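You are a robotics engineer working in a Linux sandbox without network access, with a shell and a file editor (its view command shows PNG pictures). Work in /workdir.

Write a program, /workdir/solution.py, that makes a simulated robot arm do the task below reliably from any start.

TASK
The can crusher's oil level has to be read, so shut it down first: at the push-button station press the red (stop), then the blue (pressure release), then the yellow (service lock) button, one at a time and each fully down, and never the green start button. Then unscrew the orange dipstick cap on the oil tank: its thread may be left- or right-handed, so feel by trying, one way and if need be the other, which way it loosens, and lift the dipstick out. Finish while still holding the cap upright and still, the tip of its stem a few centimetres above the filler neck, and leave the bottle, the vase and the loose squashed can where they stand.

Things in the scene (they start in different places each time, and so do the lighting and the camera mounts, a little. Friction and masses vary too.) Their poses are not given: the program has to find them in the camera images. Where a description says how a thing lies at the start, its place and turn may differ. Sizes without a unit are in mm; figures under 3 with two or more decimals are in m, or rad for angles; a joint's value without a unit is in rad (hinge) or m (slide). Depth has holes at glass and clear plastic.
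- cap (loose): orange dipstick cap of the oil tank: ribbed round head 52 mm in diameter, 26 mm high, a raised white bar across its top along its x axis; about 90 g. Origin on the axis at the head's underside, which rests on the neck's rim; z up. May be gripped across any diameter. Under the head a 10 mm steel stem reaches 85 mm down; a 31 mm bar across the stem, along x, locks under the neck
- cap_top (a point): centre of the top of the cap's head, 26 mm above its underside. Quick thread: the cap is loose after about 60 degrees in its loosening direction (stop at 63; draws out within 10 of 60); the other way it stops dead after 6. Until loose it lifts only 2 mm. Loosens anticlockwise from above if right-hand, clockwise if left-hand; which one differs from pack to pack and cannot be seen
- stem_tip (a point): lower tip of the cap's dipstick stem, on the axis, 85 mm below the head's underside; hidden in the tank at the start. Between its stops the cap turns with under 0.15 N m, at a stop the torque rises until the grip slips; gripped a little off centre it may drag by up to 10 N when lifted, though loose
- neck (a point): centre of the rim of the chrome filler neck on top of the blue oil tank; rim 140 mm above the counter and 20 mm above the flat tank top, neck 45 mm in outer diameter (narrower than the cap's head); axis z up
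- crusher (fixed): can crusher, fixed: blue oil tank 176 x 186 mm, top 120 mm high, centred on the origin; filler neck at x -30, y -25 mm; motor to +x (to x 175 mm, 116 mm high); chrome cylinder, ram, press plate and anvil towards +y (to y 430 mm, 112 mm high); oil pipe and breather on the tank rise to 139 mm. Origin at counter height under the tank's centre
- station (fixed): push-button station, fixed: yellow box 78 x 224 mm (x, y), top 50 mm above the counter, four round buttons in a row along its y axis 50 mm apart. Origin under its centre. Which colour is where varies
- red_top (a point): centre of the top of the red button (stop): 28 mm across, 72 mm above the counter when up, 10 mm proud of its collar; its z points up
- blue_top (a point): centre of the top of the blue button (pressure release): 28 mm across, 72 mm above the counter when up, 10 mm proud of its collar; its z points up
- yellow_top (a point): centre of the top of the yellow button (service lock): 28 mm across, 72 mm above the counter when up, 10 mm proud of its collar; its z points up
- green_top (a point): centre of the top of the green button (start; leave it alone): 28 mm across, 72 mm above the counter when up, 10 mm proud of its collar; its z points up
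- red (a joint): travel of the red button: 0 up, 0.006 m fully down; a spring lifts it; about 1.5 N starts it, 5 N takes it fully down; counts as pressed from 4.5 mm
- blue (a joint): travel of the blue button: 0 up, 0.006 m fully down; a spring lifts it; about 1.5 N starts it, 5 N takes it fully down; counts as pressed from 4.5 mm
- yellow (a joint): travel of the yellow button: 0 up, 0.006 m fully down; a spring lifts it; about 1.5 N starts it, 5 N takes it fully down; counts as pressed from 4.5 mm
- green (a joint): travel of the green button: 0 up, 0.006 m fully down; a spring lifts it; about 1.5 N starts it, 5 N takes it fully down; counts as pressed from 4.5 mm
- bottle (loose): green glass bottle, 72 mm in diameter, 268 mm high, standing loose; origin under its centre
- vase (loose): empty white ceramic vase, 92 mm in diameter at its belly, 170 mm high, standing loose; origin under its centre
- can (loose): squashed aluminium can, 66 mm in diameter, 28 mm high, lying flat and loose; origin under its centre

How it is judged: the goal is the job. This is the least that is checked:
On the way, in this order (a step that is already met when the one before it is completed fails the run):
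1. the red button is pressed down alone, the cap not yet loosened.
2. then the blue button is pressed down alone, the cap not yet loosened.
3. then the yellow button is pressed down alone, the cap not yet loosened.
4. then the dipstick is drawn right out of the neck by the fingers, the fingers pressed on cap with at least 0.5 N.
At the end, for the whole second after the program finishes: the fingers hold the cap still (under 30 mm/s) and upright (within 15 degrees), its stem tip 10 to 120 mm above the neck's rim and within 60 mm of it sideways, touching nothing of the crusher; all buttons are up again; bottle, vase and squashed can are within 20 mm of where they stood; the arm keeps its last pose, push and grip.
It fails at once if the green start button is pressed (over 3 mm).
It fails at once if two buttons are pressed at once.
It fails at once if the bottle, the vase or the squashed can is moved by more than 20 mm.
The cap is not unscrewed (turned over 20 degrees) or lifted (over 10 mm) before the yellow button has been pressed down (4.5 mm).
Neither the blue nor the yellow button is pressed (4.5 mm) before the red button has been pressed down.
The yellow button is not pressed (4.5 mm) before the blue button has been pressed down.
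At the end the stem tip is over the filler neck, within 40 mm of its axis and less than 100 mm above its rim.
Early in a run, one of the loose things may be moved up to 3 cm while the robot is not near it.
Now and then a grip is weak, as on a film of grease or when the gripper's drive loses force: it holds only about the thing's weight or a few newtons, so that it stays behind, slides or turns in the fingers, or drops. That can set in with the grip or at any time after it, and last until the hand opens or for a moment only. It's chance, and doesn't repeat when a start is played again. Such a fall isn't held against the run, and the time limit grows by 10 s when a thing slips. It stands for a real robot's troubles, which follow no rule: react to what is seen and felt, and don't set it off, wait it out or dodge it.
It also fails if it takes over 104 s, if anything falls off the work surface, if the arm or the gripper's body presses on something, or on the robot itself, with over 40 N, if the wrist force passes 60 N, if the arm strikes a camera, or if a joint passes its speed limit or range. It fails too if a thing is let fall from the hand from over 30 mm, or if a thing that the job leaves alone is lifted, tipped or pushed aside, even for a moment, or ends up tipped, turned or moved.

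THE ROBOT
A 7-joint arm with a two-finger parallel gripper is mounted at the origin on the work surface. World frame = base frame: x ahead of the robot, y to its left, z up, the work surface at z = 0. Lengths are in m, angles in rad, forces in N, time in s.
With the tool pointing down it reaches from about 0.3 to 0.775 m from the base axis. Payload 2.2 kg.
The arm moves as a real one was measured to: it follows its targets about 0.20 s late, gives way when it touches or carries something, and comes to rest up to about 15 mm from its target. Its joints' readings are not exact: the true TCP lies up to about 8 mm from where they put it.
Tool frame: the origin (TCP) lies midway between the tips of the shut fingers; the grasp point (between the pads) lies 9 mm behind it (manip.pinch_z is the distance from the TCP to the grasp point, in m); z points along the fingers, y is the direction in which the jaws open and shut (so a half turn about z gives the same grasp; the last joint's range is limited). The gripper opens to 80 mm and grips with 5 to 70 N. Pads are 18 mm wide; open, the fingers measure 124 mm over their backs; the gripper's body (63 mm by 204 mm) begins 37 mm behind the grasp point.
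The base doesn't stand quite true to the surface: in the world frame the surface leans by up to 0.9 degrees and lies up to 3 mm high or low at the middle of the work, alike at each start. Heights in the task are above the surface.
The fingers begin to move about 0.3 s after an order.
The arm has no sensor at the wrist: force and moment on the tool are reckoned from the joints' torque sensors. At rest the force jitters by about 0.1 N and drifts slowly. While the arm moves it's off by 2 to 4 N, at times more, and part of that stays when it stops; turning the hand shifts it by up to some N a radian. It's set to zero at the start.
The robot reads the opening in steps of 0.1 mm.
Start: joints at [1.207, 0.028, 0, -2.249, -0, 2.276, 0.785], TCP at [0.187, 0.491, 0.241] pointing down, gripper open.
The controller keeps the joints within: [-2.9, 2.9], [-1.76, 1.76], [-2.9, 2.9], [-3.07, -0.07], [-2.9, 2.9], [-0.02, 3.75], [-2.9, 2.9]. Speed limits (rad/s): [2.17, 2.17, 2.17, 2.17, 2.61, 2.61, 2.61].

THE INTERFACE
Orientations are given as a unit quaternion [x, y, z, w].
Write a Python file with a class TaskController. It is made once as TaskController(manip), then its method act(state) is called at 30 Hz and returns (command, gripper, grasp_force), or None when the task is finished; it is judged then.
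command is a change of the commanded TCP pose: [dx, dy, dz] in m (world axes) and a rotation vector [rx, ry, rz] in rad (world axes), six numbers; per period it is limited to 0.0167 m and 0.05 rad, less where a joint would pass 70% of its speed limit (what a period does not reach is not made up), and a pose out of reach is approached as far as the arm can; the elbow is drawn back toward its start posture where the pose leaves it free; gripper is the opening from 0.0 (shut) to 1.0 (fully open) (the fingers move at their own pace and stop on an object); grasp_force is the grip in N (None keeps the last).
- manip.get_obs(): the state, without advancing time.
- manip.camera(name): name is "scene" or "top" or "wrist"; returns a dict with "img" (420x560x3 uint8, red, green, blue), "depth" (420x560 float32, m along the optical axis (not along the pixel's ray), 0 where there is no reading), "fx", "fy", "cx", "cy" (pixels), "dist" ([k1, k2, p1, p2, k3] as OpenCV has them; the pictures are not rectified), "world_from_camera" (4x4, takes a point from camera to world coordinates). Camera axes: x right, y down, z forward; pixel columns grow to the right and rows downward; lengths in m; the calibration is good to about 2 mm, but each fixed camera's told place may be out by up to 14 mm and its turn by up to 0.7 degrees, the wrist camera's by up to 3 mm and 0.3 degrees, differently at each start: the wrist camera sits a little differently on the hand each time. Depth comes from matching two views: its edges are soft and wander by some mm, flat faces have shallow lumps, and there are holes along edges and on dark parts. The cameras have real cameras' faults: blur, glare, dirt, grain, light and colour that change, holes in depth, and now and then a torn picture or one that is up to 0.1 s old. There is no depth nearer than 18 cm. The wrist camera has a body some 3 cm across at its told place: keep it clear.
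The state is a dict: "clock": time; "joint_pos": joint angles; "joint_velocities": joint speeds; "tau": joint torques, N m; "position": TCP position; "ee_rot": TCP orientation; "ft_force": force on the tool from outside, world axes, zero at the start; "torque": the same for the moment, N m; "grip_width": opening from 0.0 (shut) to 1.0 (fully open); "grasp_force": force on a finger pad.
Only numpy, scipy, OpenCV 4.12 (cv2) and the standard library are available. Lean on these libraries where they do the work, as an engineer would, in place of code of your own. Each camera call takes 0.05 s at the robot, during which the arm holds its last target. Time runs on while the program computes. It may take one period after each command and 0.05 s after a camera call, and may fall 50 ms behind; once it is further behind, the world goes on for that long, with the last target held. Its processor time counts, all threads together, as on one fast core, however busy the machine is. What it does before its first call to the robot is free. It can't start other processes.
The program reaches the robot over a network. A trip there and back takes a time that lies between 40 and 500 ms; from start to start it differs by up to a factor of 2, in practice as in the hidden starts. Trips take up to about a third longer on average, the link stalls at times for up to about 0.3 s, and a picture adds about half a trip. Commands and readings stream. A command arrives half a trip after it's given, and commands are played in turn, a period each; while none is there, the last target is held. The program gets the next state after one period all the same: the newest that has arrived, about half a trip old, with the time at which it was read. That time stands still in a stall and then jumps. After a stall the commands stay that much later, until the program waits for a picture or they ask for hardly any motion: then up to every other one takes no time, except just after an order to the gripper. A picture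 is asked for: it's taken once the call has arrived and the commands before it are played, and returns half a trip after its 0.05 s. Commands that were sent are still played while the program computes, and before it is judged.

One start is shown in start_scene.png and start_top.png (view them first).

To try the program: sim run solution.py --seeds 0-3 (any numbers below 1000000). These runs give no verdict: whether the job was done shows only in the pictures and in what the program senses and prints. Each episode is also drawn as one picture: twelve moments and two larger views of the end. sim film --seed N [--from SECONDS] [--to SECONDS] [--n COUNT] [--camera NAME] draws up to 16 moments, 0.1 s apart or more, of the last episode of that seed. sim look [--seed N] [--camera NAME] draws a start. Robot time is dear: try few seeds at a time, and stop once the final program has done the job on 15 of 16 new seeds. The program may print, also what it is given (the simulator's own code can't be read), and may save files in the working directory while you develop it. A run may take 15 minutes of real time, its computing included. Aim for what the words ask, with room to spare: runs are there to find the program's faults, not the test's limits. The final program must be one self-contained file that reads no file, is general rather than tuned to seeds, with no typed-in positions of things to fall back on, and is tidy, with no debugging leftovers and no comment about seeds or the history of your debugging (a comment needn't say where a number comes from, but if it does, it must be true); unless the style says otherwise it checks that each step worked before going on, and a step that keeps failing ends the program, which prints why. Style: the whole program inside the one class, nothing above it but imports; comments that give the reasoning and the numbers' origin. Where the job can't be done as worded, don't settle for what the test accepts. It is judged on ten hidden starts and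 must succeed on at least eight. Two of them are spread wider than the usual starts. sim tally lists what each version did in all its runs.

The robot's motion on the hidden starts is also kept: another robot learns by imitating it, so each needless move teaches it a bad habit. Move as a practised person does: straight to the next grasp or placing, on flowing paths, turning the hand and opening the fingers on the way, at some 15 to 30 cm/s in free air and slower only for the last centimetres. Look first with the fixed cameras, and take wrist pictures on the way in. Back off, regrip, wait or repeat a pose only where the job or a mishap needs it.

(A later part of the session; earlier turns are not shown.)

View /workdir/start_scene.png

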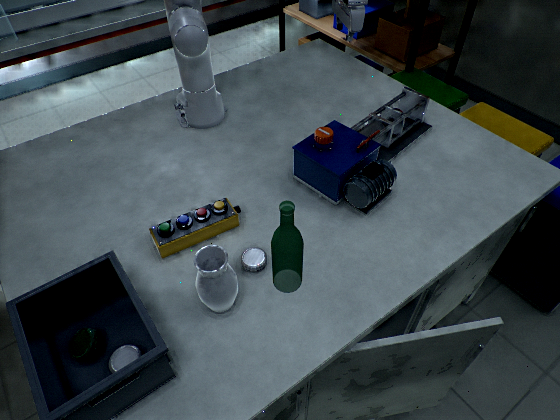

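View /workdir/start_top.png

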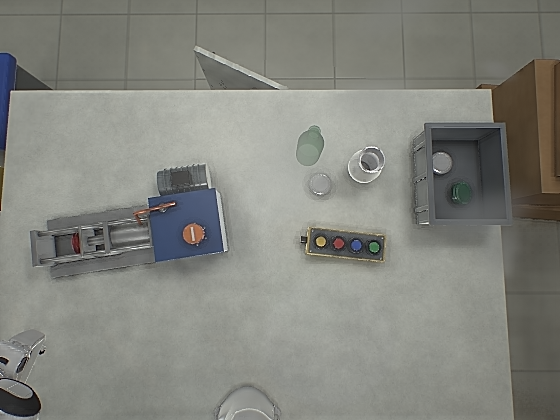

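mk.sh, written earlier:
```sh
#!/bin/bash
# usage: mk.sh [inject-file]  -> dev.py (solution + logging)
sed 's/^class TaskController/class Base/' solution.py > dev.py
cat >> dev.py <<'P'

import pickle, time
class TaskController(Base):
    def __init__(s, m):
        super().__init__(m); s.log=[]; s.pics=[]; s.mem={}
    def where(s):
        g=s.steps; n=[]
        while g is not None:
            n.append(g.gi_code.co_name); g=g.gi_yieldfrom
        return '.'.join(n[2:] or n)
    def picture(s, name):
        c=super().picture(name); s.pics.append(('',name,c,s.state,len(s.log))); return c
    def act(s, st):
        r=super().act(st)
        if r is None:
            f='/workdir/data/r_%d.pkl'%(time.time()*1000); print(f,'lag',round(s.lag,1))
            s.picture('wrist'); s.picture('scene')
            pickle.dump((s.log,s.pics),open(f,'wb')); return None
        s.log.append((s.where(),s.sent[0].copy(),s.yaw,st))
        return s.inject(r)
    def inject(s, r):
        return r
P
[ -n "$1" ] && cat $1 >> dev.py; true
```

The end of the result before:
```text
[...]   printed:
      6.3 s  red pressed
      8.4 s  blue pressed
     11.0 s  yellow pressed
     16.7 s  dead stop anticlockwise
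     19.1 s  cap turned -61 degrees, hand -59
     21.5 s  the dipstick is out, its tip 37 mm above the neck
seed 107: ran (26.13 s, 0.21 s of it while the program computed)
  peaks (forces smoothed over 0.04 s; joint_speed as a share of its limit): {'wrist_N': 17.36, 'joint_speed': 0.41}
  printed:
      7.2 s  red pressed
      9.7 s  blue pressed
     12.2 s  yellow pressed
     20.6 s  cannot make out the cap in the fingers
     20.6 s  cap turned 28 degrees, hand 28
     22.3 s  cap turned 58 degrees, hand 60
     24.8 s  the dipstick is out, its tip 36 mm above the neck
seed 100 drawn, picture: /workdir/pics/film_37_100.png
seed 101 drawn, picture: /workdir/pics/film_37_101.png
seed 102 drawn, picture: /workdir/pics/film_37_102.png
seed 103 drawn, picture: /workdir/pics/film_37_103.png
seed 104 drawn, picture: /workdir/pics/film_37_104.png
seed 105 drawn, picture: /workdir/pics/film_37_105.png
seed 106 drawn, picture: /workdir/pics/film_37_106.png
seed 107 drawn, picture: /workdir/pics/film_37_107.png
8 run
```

```bash
cd /workdir; ./mk.sh; (sim run dev.py --seeds 104-105; sim run dev.py --seeds 107) | grep -v " pressed\|drawn" | tee o3.txt; i=0; for f in $(grep -o 'data/r_.*pkl' o3.txt); do python3 view.py $f 13 26; cp pics/v.png pics/v$i.png; cp pics/p.png pics/p$i.png; i=$((i+1)); done
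```

View /workdir/pics/p1.png

View /workdir/pics/v1.png

View /workdir/pics/p0.png

View /workdir/pics/v0.png

View /workdir/pics/p2.png

View /workdir/pics/v2.png

```text
seed 104: ran (35.38 s, 0.2 s of it while the program computed)
  peaks (forces smoothed over 0.04 s; joint_speed as a share of its limit): {'wrist_N': 20.6, 'joint_speed': 0.3}
  printed:
     18.6 s  cap turned 60 degrees, hand 59
     19.8 s  the cap does not come up
     21.1 s  gripping again: the cap is seated, turned 53 degrees
     24.1 s  cap turned 69 degrees, hand 59
     24.1 s  the cap has turned in the fingers
     25.2 s  gripping again: the cap is seated, turned 65 degrees
     26.7 s  cap turned 64 degrees, hand 65
     26.7 s  weak grip: 8 N at 51 mm
     27.8 s  gripping again: the cap is seated, turned 65 degrees
     29.1 s  cap turned 65 degrees, hand 65
     29.1 s  weak grip: 12 N at 51 mm
     30.2 s  gripping again: the cap is seated, turned 64 degrees
     31.5 s  cap turned 64 degrees, hand 64
     33.6 s  the dipstick is out, its tip 36 mm above the neck
    /workdir/data/r_1799227406872.pkl lag 10.9
seed 105: ran (27.99 s, 0.24 s of it while the program computed)
  peaks (forces smoothed over 0.04 s; joint_speed as a share of its limit): {'wrist_N': 20.87, 'joint_speed': 0.29}
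  printed:
     18.1 s  dead stop anticlockwise
     18.6 s  weak grip: 9 N at 51 mm
     19.9 s  gripping again: the cap is seated, turned 2 degrees
     24.1 s  cap turned -64 degrees, hand -60
     26.2 s  the dipstick is out, its tip 36 mm above the neck
    /workdir/data/r_1799227384100.pkl lag 11.7
2 run
seed 107: ran (28.03 s, 0.19 s of it while the program computed)
  peaks (forces smoothed over 0.04 s; joint_speed as a share of its limit): {'wrist_N': 17.29, 'joint_speed': 0.38}
  printed:
     17.5 s  weak grip: 7 N at 51 mm
     18.7 s  cannot make out the cap on its neck
     19.6 s  gripping again: the cap is seated, turned 1 degrees
     23.7 s  cap turned 58 degrees, hand 60
     26.1 s  the dipstick is out, its tip 35 mm above the neck
    /workdir/data/r_1799227456612.pkl lag 12.5
1 run
```

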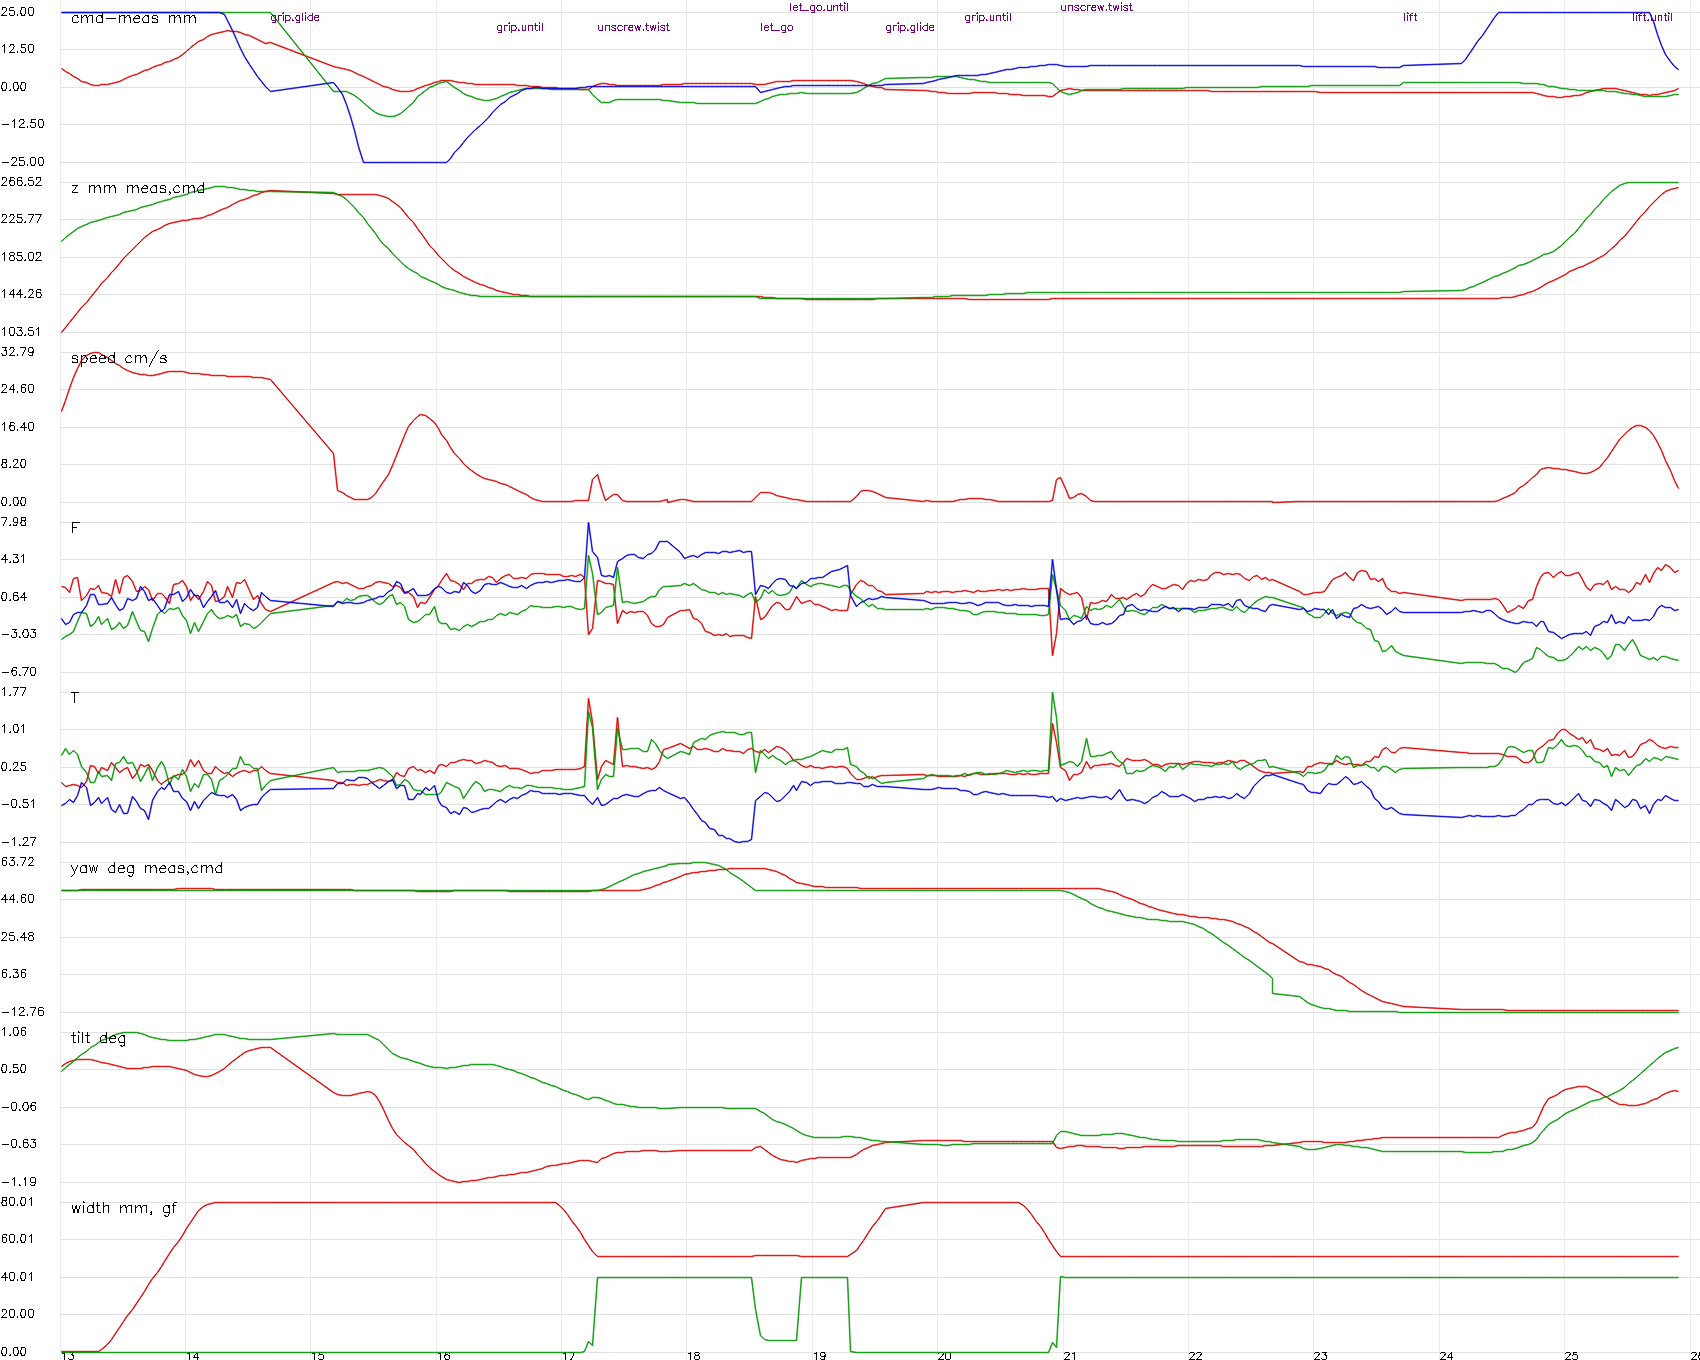

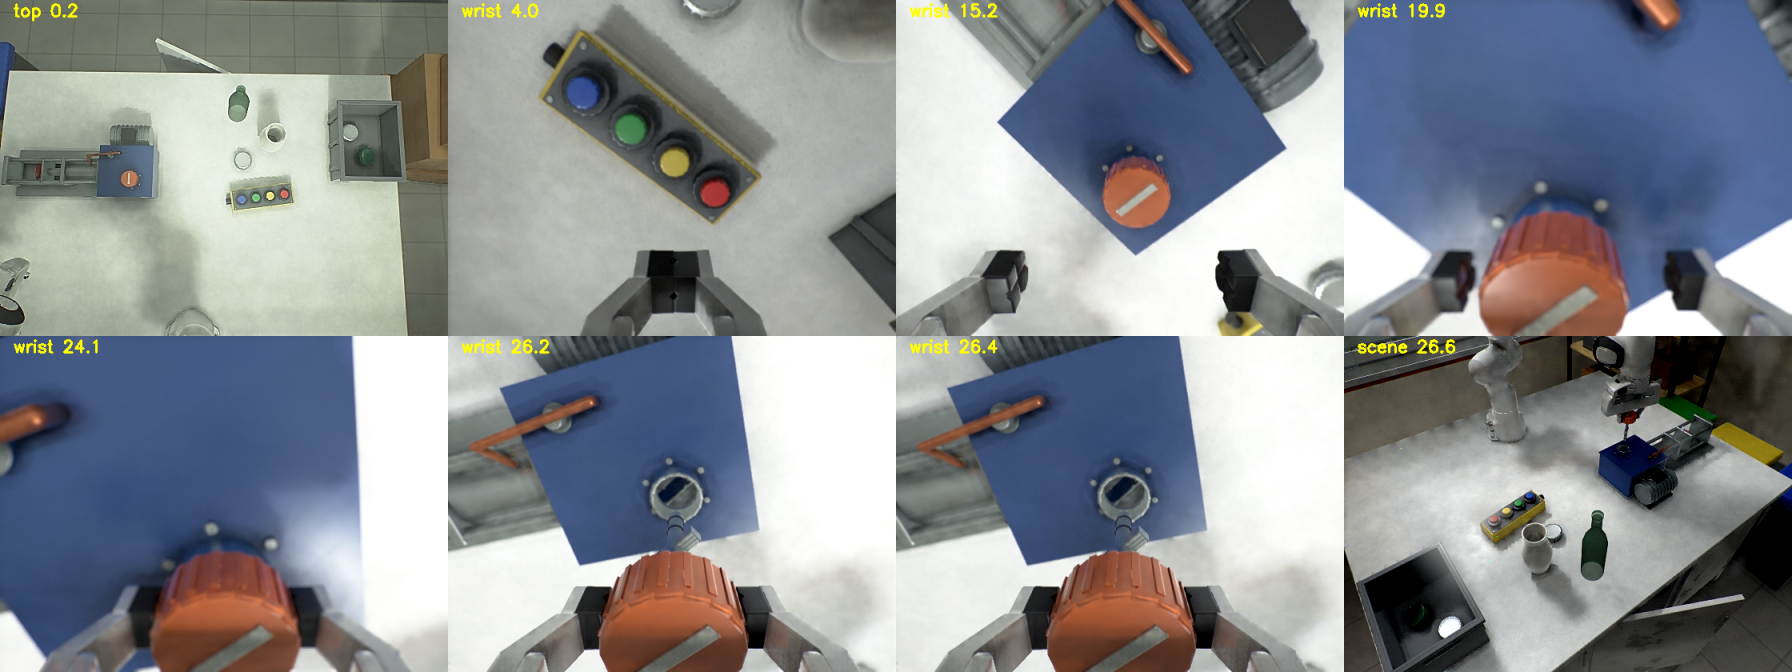

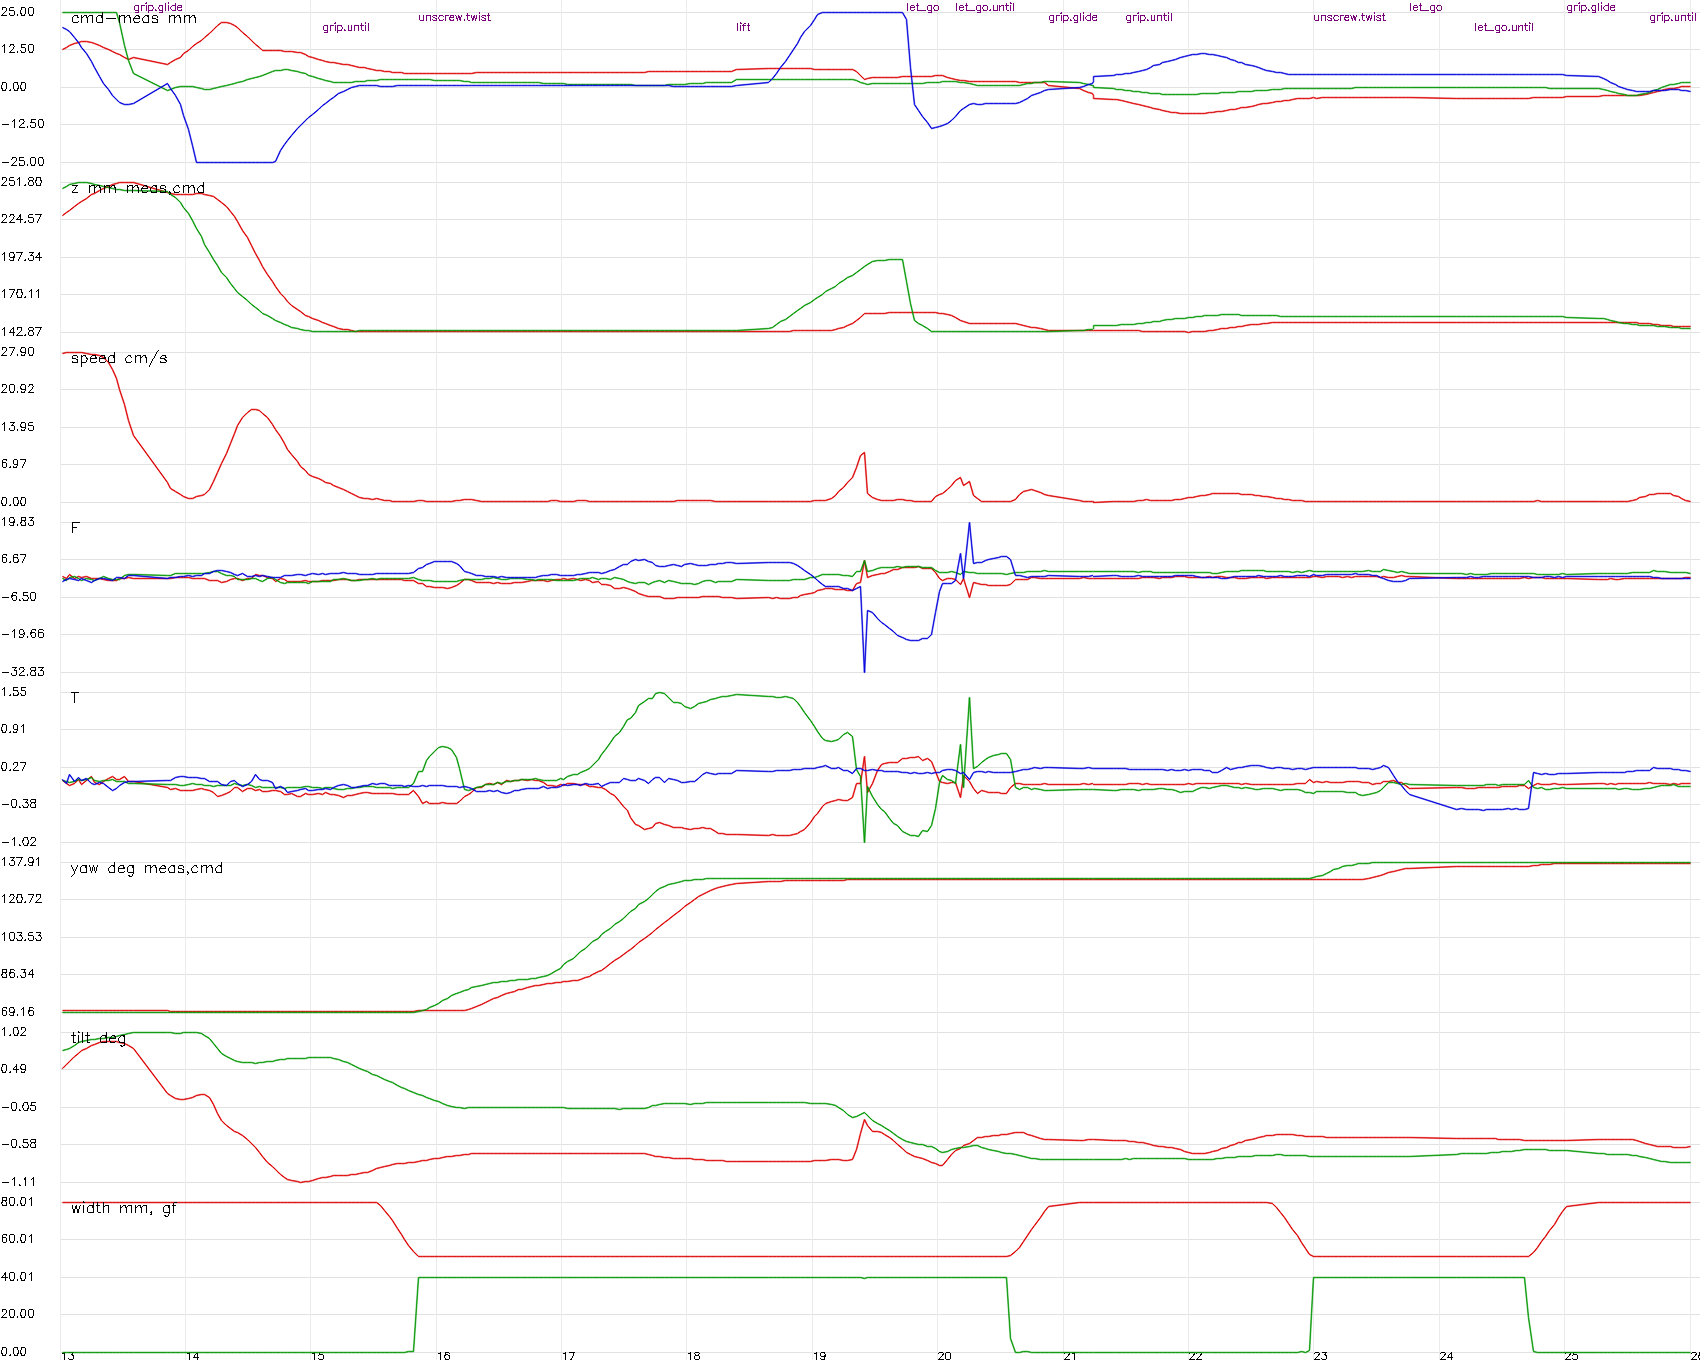

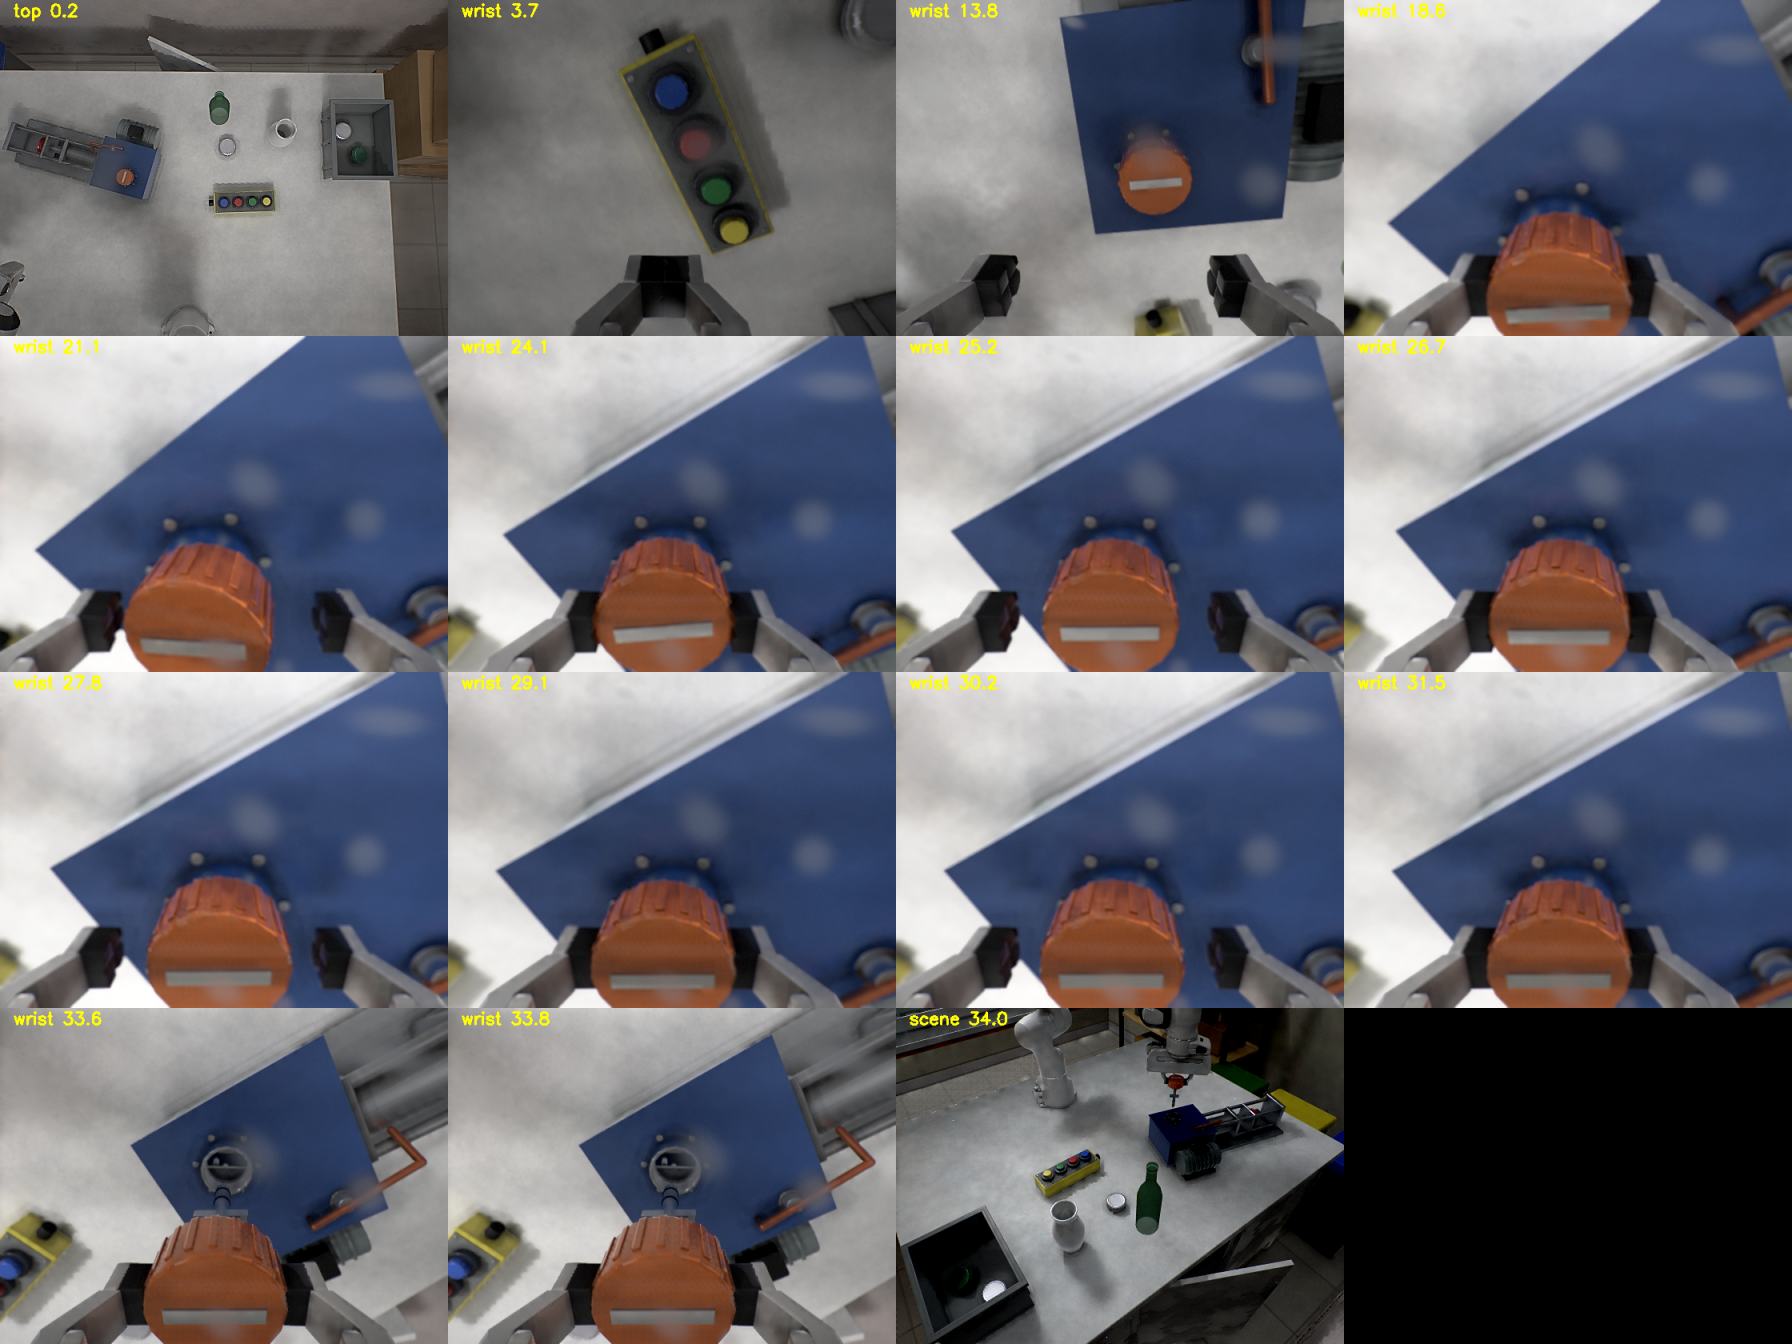

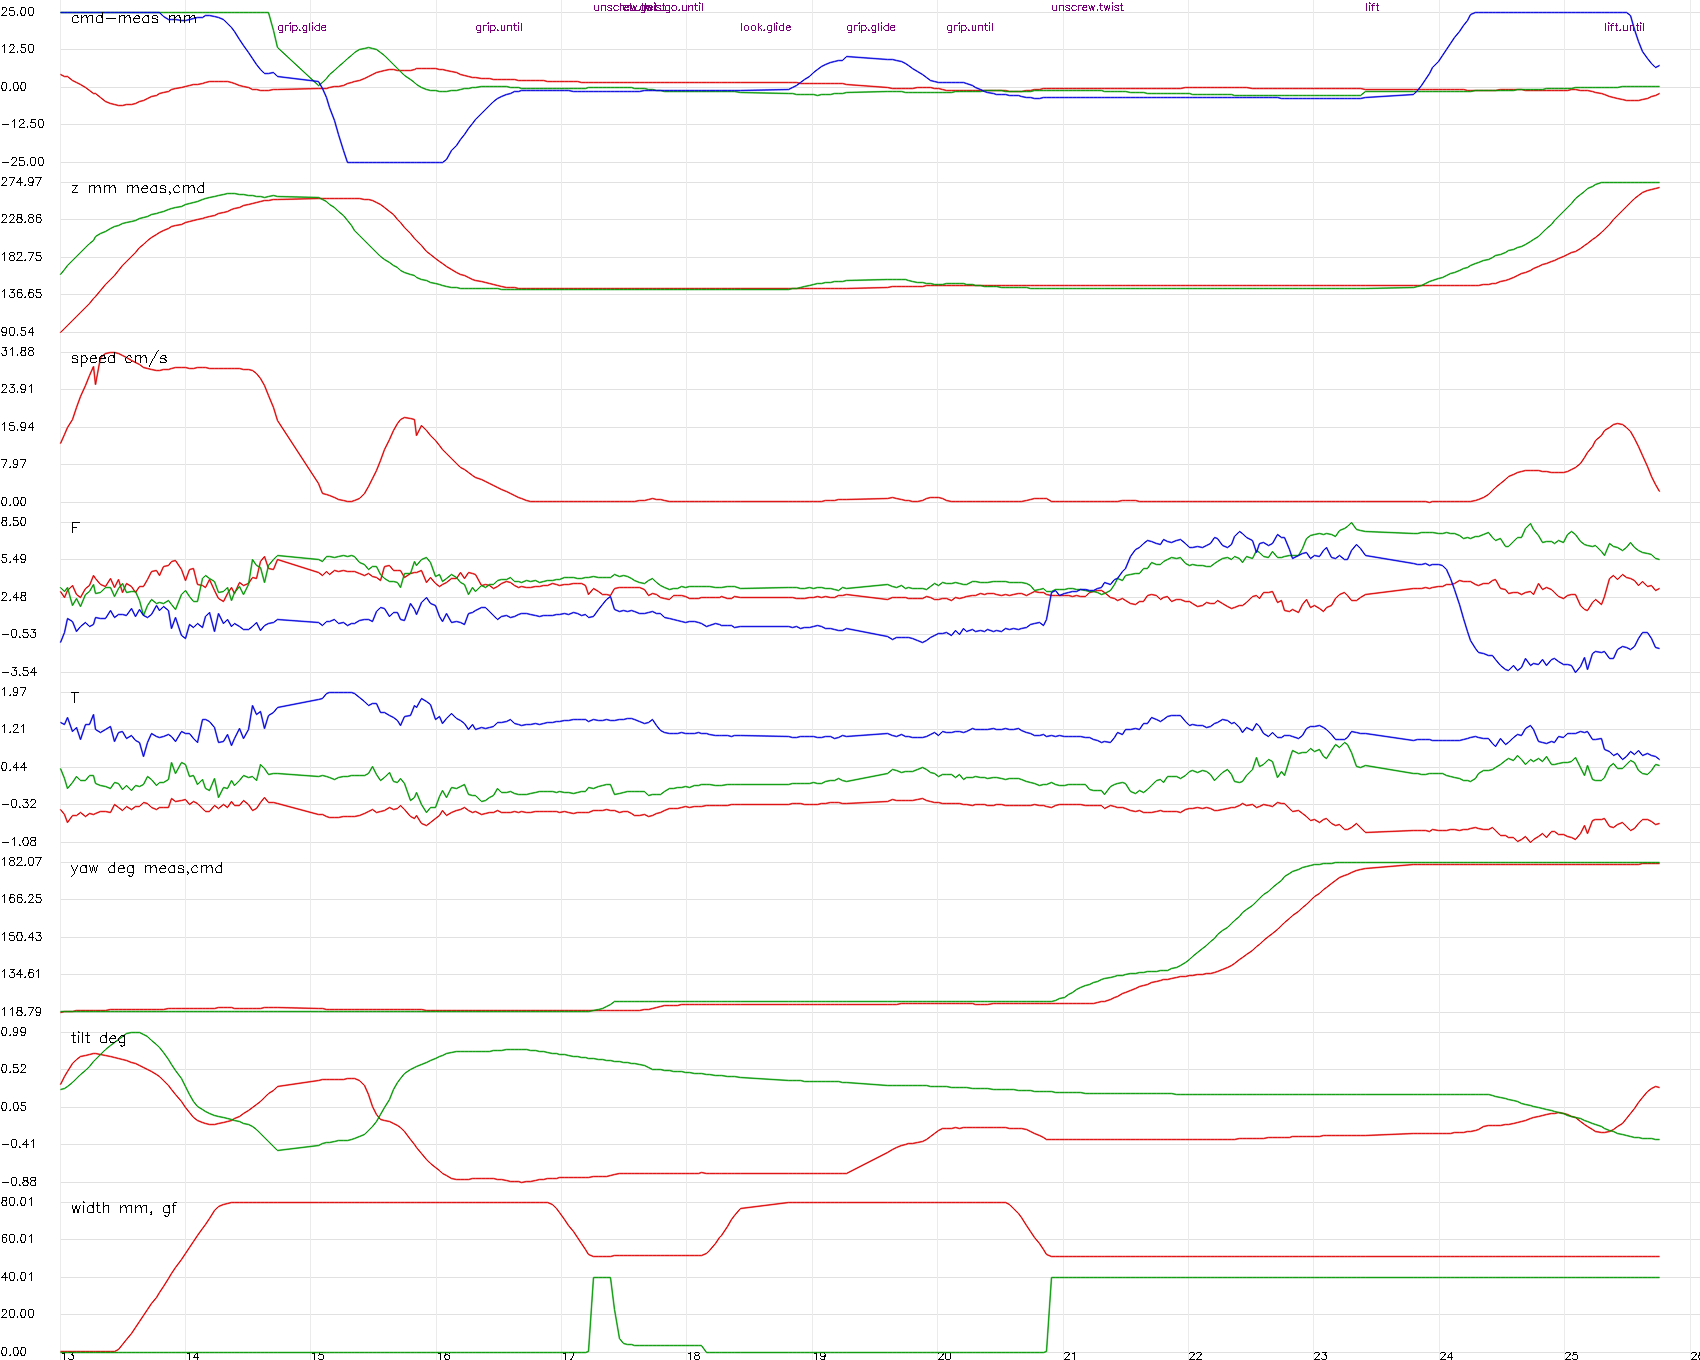

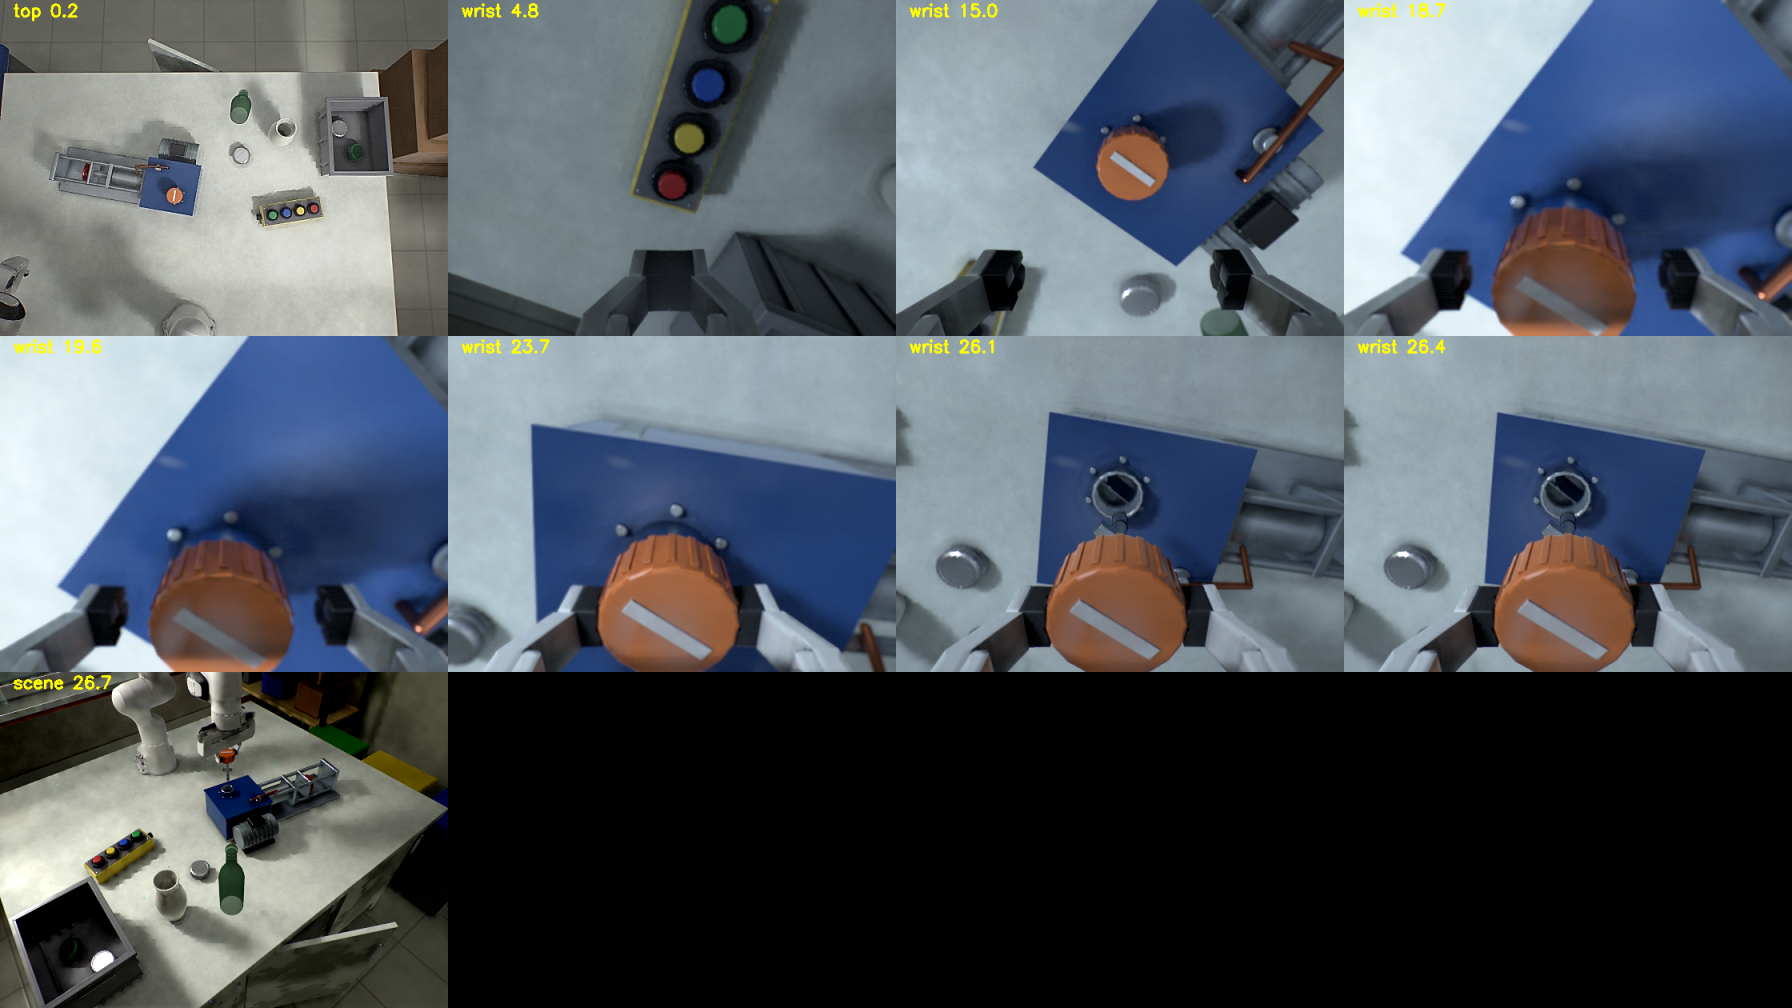

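```bash
cd /workdir; cat > a2.py <<'E'
import pickle,glob,numpy as np
from scipy.spatial.transform import Rotation as Rot
np.set_printoptions(precision=1,suppress=True,linewidth=200,sign=' ')
for f in sorted(glob.glob('data/r_*')):
    log=pickle.load(open(f,'rb'))[0];tag=[l[0] for l in log]
    t7=np.array([l[3]['tau'][6] for l in log]);tz=np.array([l[3]['torque'][2] for l in log]);M=np.array([l[3]['position'] for l in log]);P=np.array([l[1] for l in log]);F=np.array([l[3]['ft_force'] for l in log])
    Z=Rot.from_quat([l[3]['ee_rot'] for l in log]).apply([0,0,1])
    k=[i for i,t in enumerate(tag) if 'twist' in t]
    if not k: continue
    b=k[0]-15
    print(f[-10:],'free t7 %.2f..%.2f tz %.2f..%.2f'%(t7[:b].min(),t7[:b].max(),tz[:b].min(),tz[:b].max()),'twist t7',(np.percentile(t7[k]-t7[b],[0,25,50,75,100])*100).round().astype(int),'tz',(np.percentile(tz[k]-tz[b],[0,25,50,75,100])*100).round().astype(int))
    for i in range(1,len(tag)):
        if tag[i]=='lift' and tag[i-1]!='lift':
            r=M[i,:2]/np.linalg.norm(M[i,:2]);A=np.array([r,[-r[1],r[0]]])
            j=i+np.argmax(M[i:,2]-M[i,2]>.011);j2=i+np.argmax(M[i:,2]-M[i,2]>.05)
            tip=lambda j:(M[j]+.05*Z[j])[:2]
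            print('      lift bias(rad,tan)',A@(P[i+5]-M[i])[:2]*1e3,' bar shift@11',A@(tip(j)-tip(i))*1e3,' cmd-meas@11',A@(P[j-10]-M[j])[:2]*1e3,'@50',A@(P[j2-10]-M[j2])[:2]*1e3,'shift@50',A@(tip(j2)-tip(i))*1e3,'minFz %.0f'%(F[i:i+45,2].min()))
E
python3 a2.py
```

```text
521690.pkl free t7 -0.59..0.46 tz -0.28..0.12 twist t7 [-170  -60   -5    4   19] tz [-102  -21   -7   -5    6]
525097.pkl free t7 -0.44..0.64 tz -0.02..0.24 twist t7 [-179  -81   -7   15   24] tz [-112  -22  -10   -2    9]
      lift bias(rad,tan) [-0. -0.]  bar shift@11 [ 1.7  0.3]  cmd-meas@11 [-1.3 -0.2] @50 [-1.9 -1.1] shift@50 [ 2.4  1.4] minFz -3
525294.pkl free t7 -0.72..1.17 tz -0.31..0.76 twist t7 [-87 -72 -55 -41  22] tz [-12   4  12  24  46]
      lift bias(rad,tan) [ 0.7  0. ]  bar shift@11 [ 2.2 -0.6]  cmd-meas@11 [-1.   0.3] @50 [-0.6  1.5] shift@50 [ 2.  -2.3] minFz -19
526946.pkl free t7 -0.48..0.59 tz -0.03..0.21 twist t7 [-98 -86 -81 -75  -5] tz [-9 -5 -3 -2  4]
      lift bias(rad,tan) [-0.3 -0.1]  bar shift@11 [ 0.9  0.4]  cmd-meas@11 [-0.9 -0.7] @50 [-1.6  0.2] shift@50 [ 1.5 -0.8] minFz -5
118982.pkl free t7 -0.52..0.53 tz -0.13..0.13 twist t7 [-204  -79   -5    7   23] tz [-137  -18   -5    0    5]
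      lift bias(rad,tan) [-0.8  3.5]  bar shift@11 [ 0.  0.]  cmd-meas@11 [-2.2  2.4] @50 [-2.2  2.4] shift@50 [ 0.  0.] minFz -3
124285.pkl free t7 -0.74..0.68 tz -0.33..0.29 twist t7 [-102  -88  -81  -68   13] tz [-22 -12   2   5  10]
      lift bias(rad,tan) [-2.6  2.3]  bar shift@11 [ 0.  0.]  cmd-meas@11 [-2.5  1.6] @50 [-2.5  1.6] shift@50 [ 0.  0.] minFz -3
128047.pkl free t7 -0.69..0.57 tz -0.30..0.17 twist t7 [-97 -67 -58 -22   1] tz [-2 10 16 49 63]
      lift bias(rad,tan) [-1.9 -1.1]  bar shift@11 [ 0.  0.]  cmd-meas@11 [-2.4 -0.8] @50 [-2.4 -0.8] shift@50 [ 0.  0.] minFz -3
510070.pkl free t7 -0.89..0.56 tz -0.74..0.54 twist t7 [-161  -64  -43   14   58] tz [-99   0   5  18  39]
      lift bias(rad,tan) [ 2.6  2. ]  bar shift@11 [ 1.9  0.5]  cmd-meas@11 [ 1.2  1.6] @50 [-0.8 -0.4] shift@50 [ 2.9  2.2] minFz -3
587653.pkl free t7 -0.72..0.79 tz -0.57..0.34 twist t7 [-116  -33   33   60   76] tz [-92 -16  -3   3  17]
      lift bias(rad,tan) [ 0.2  1.5]  bar shift@11 [ 0.8  1.2]  cmd-meas@11 [-0.3  0.6] @50 [-2.5 -1.3] shift@50 [ 2.3  2.1] minFz -3
      lift bias(rad,tan) [-5.2  0.9]  bar shift@11 [ 1.7 -0.2]  cmd-meas@11 [-6.3  1.1] @50 [-5.2  1.5] shift@50 [-1.6 -0.6] minFz -3
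671944.pkl free t7 -0.67..0.94 tz -0.26..0.59 twist t7 [-102  -73  -61  -56   12] tz [-27  -2   8  10  20]
679528.pkl free t7 -0.55..0.51 tz -0.16..0.11 twist t7 [-100  -83  -77  -69   -8] tz [-8 -3 -1  3  7]
756130.pkl free t7 -0.65..0.71 tz -0.26..0.48 twist t7 [-47 -30 -24 -18  16] tz [-18  -9  -5   2  11]
      lift bias(rad,tan) [ 0.5 -0.9]  bar shift@11 [ 2.6 -0.5]  cmd-meas@11 [-1.6 -0.6] @50 [-1.2  1.8] shift@50 [ 3.5 -1.2] minFz -29
      lift bias(rad,tan) [ 6.8  1.9]  bar shift@11 [ 4.8  1.1]  cmd-meas@11 [ 2.4  0.9] @50 [-1.2  1.8] shift@50 [ 4.7 -1. ] minFz -14
      lift bias(rad,tan) [ 2.1  1.6]  bar shift@11 [ 2.6  0.6]  cmd-meas@11 [ 0.   1.1] @50 [-1.5  1.6] shift@50 [ 2.6 -0.3] minFz -12
990050.pkl free t7 -0.76..0.52 tz -0.36..0.15 twist t7 [-158  -66    6   14   23] tz [-93  -9  -3   2  10]
      lift bias(rad,tan) [ 0.   0.1]  bar shift@11 [ 1.7  0.3]  cmd-meas@11 [-1.1 -0.1] @50 [-2.3 -1. ] shift@50 [ 2.2  1.1] minFz -3
      lift bias(rad,tan) [ 2.3  7.7]  bar shift@11 [  2.9  10.8]  cmd-meas@11 [ 1.4  0.7] @50 [ 1.   0.1] shift@50 [  3.9  11.7] minFz -20
991828.pkl free t7 -0.52..0.88 tz -0.14..0.51 twist t7 [-87 -73 -63 -56   0] tz [-8  4  7 12 20]
      lift bias(rad,tan) [ 0.3 -0.1]  bar shift@11 [ 0.9  0.4]  cmd-meas@11 [-0.2 -0.7] @50 [-2.1  1.1] shift@50 [ 2.8 -1.9] minFz -14
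      lift bias(rad,tan) [ 0.  1.]  bar shift@11 [ 1.   1.4]  cmd-meas@11 [-0.6 -0.5] @50 [ 0.3 -0.9] shift@50 [ 0.2  0.3] minFz -3
053732.pkl free t7 -1.32..0.18 tz -0.96..0.03 twist t7 [-148  -77   -4    8   22] tz [-74 -15  -4   2  21]
056522.pkl free t7 -0.66..0.93 tz -0.24..0.56 twist t7 [-140 -103  -82  -67    0] tz [-70 -20  -2   3  16]
056712.pkl free t7 -0.85..0.59 tz -0.49..0.56 twist t7 [-62 -44 -40 -28   6] tz [  6  12  18  24  36]
384100.pkl free t7 -1.00..0.42 tz -0.93..0.27 twist t7 [-133  -28   31   48   87] tz [-102  -18  -10    2   36]
      lift bias(rad,tan) [-1.1  2.1]  bar shift@11 [ 1.3  0.5]  cmd-meas@11 [-2.   1.7] @50 [-1.7 -0.2] shift@50 [ 0.4  2.2] minFz -3
406872.pkl free t7 -0.60..0.54 tz -0.21..0.24 twist t7 [-86 -74 -66 -44   0] tz [-11   2   8  23  38]
      lift bias(rad,tan) [ 6.5  0.1]  bar shift@11 [ 4.2 -0.3]  cmd-meas@11 [ 2.7  0.1] @50 [-2.   1.6] shift@50 [-3.8 -3. ] minFz -33
      lift bias(rad,tan) [-2.4  1.3]  bar shift@11 [ 1.3  0.3]  cmd-meas@11 [-3.3  0.9] @50 [-2.1  1.7] shift@50 [-0.1 -0.4] minFz -3
456612.pkl free t7 -0.50..2.35 tz -0.09..2.01 twist t7 [-126 -101  -90  -81    7] tz [-36 -23 -10   3  20]
      lift bias(rad,tan) [-1.  -1.4]  bar shift@11 [ 0.2 -0.6]  cmd-meas@11 [-1.  -0.9] @50 [-1.3 -0.4] shift@50 [ 0.3 -1. ] minFz -4
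```

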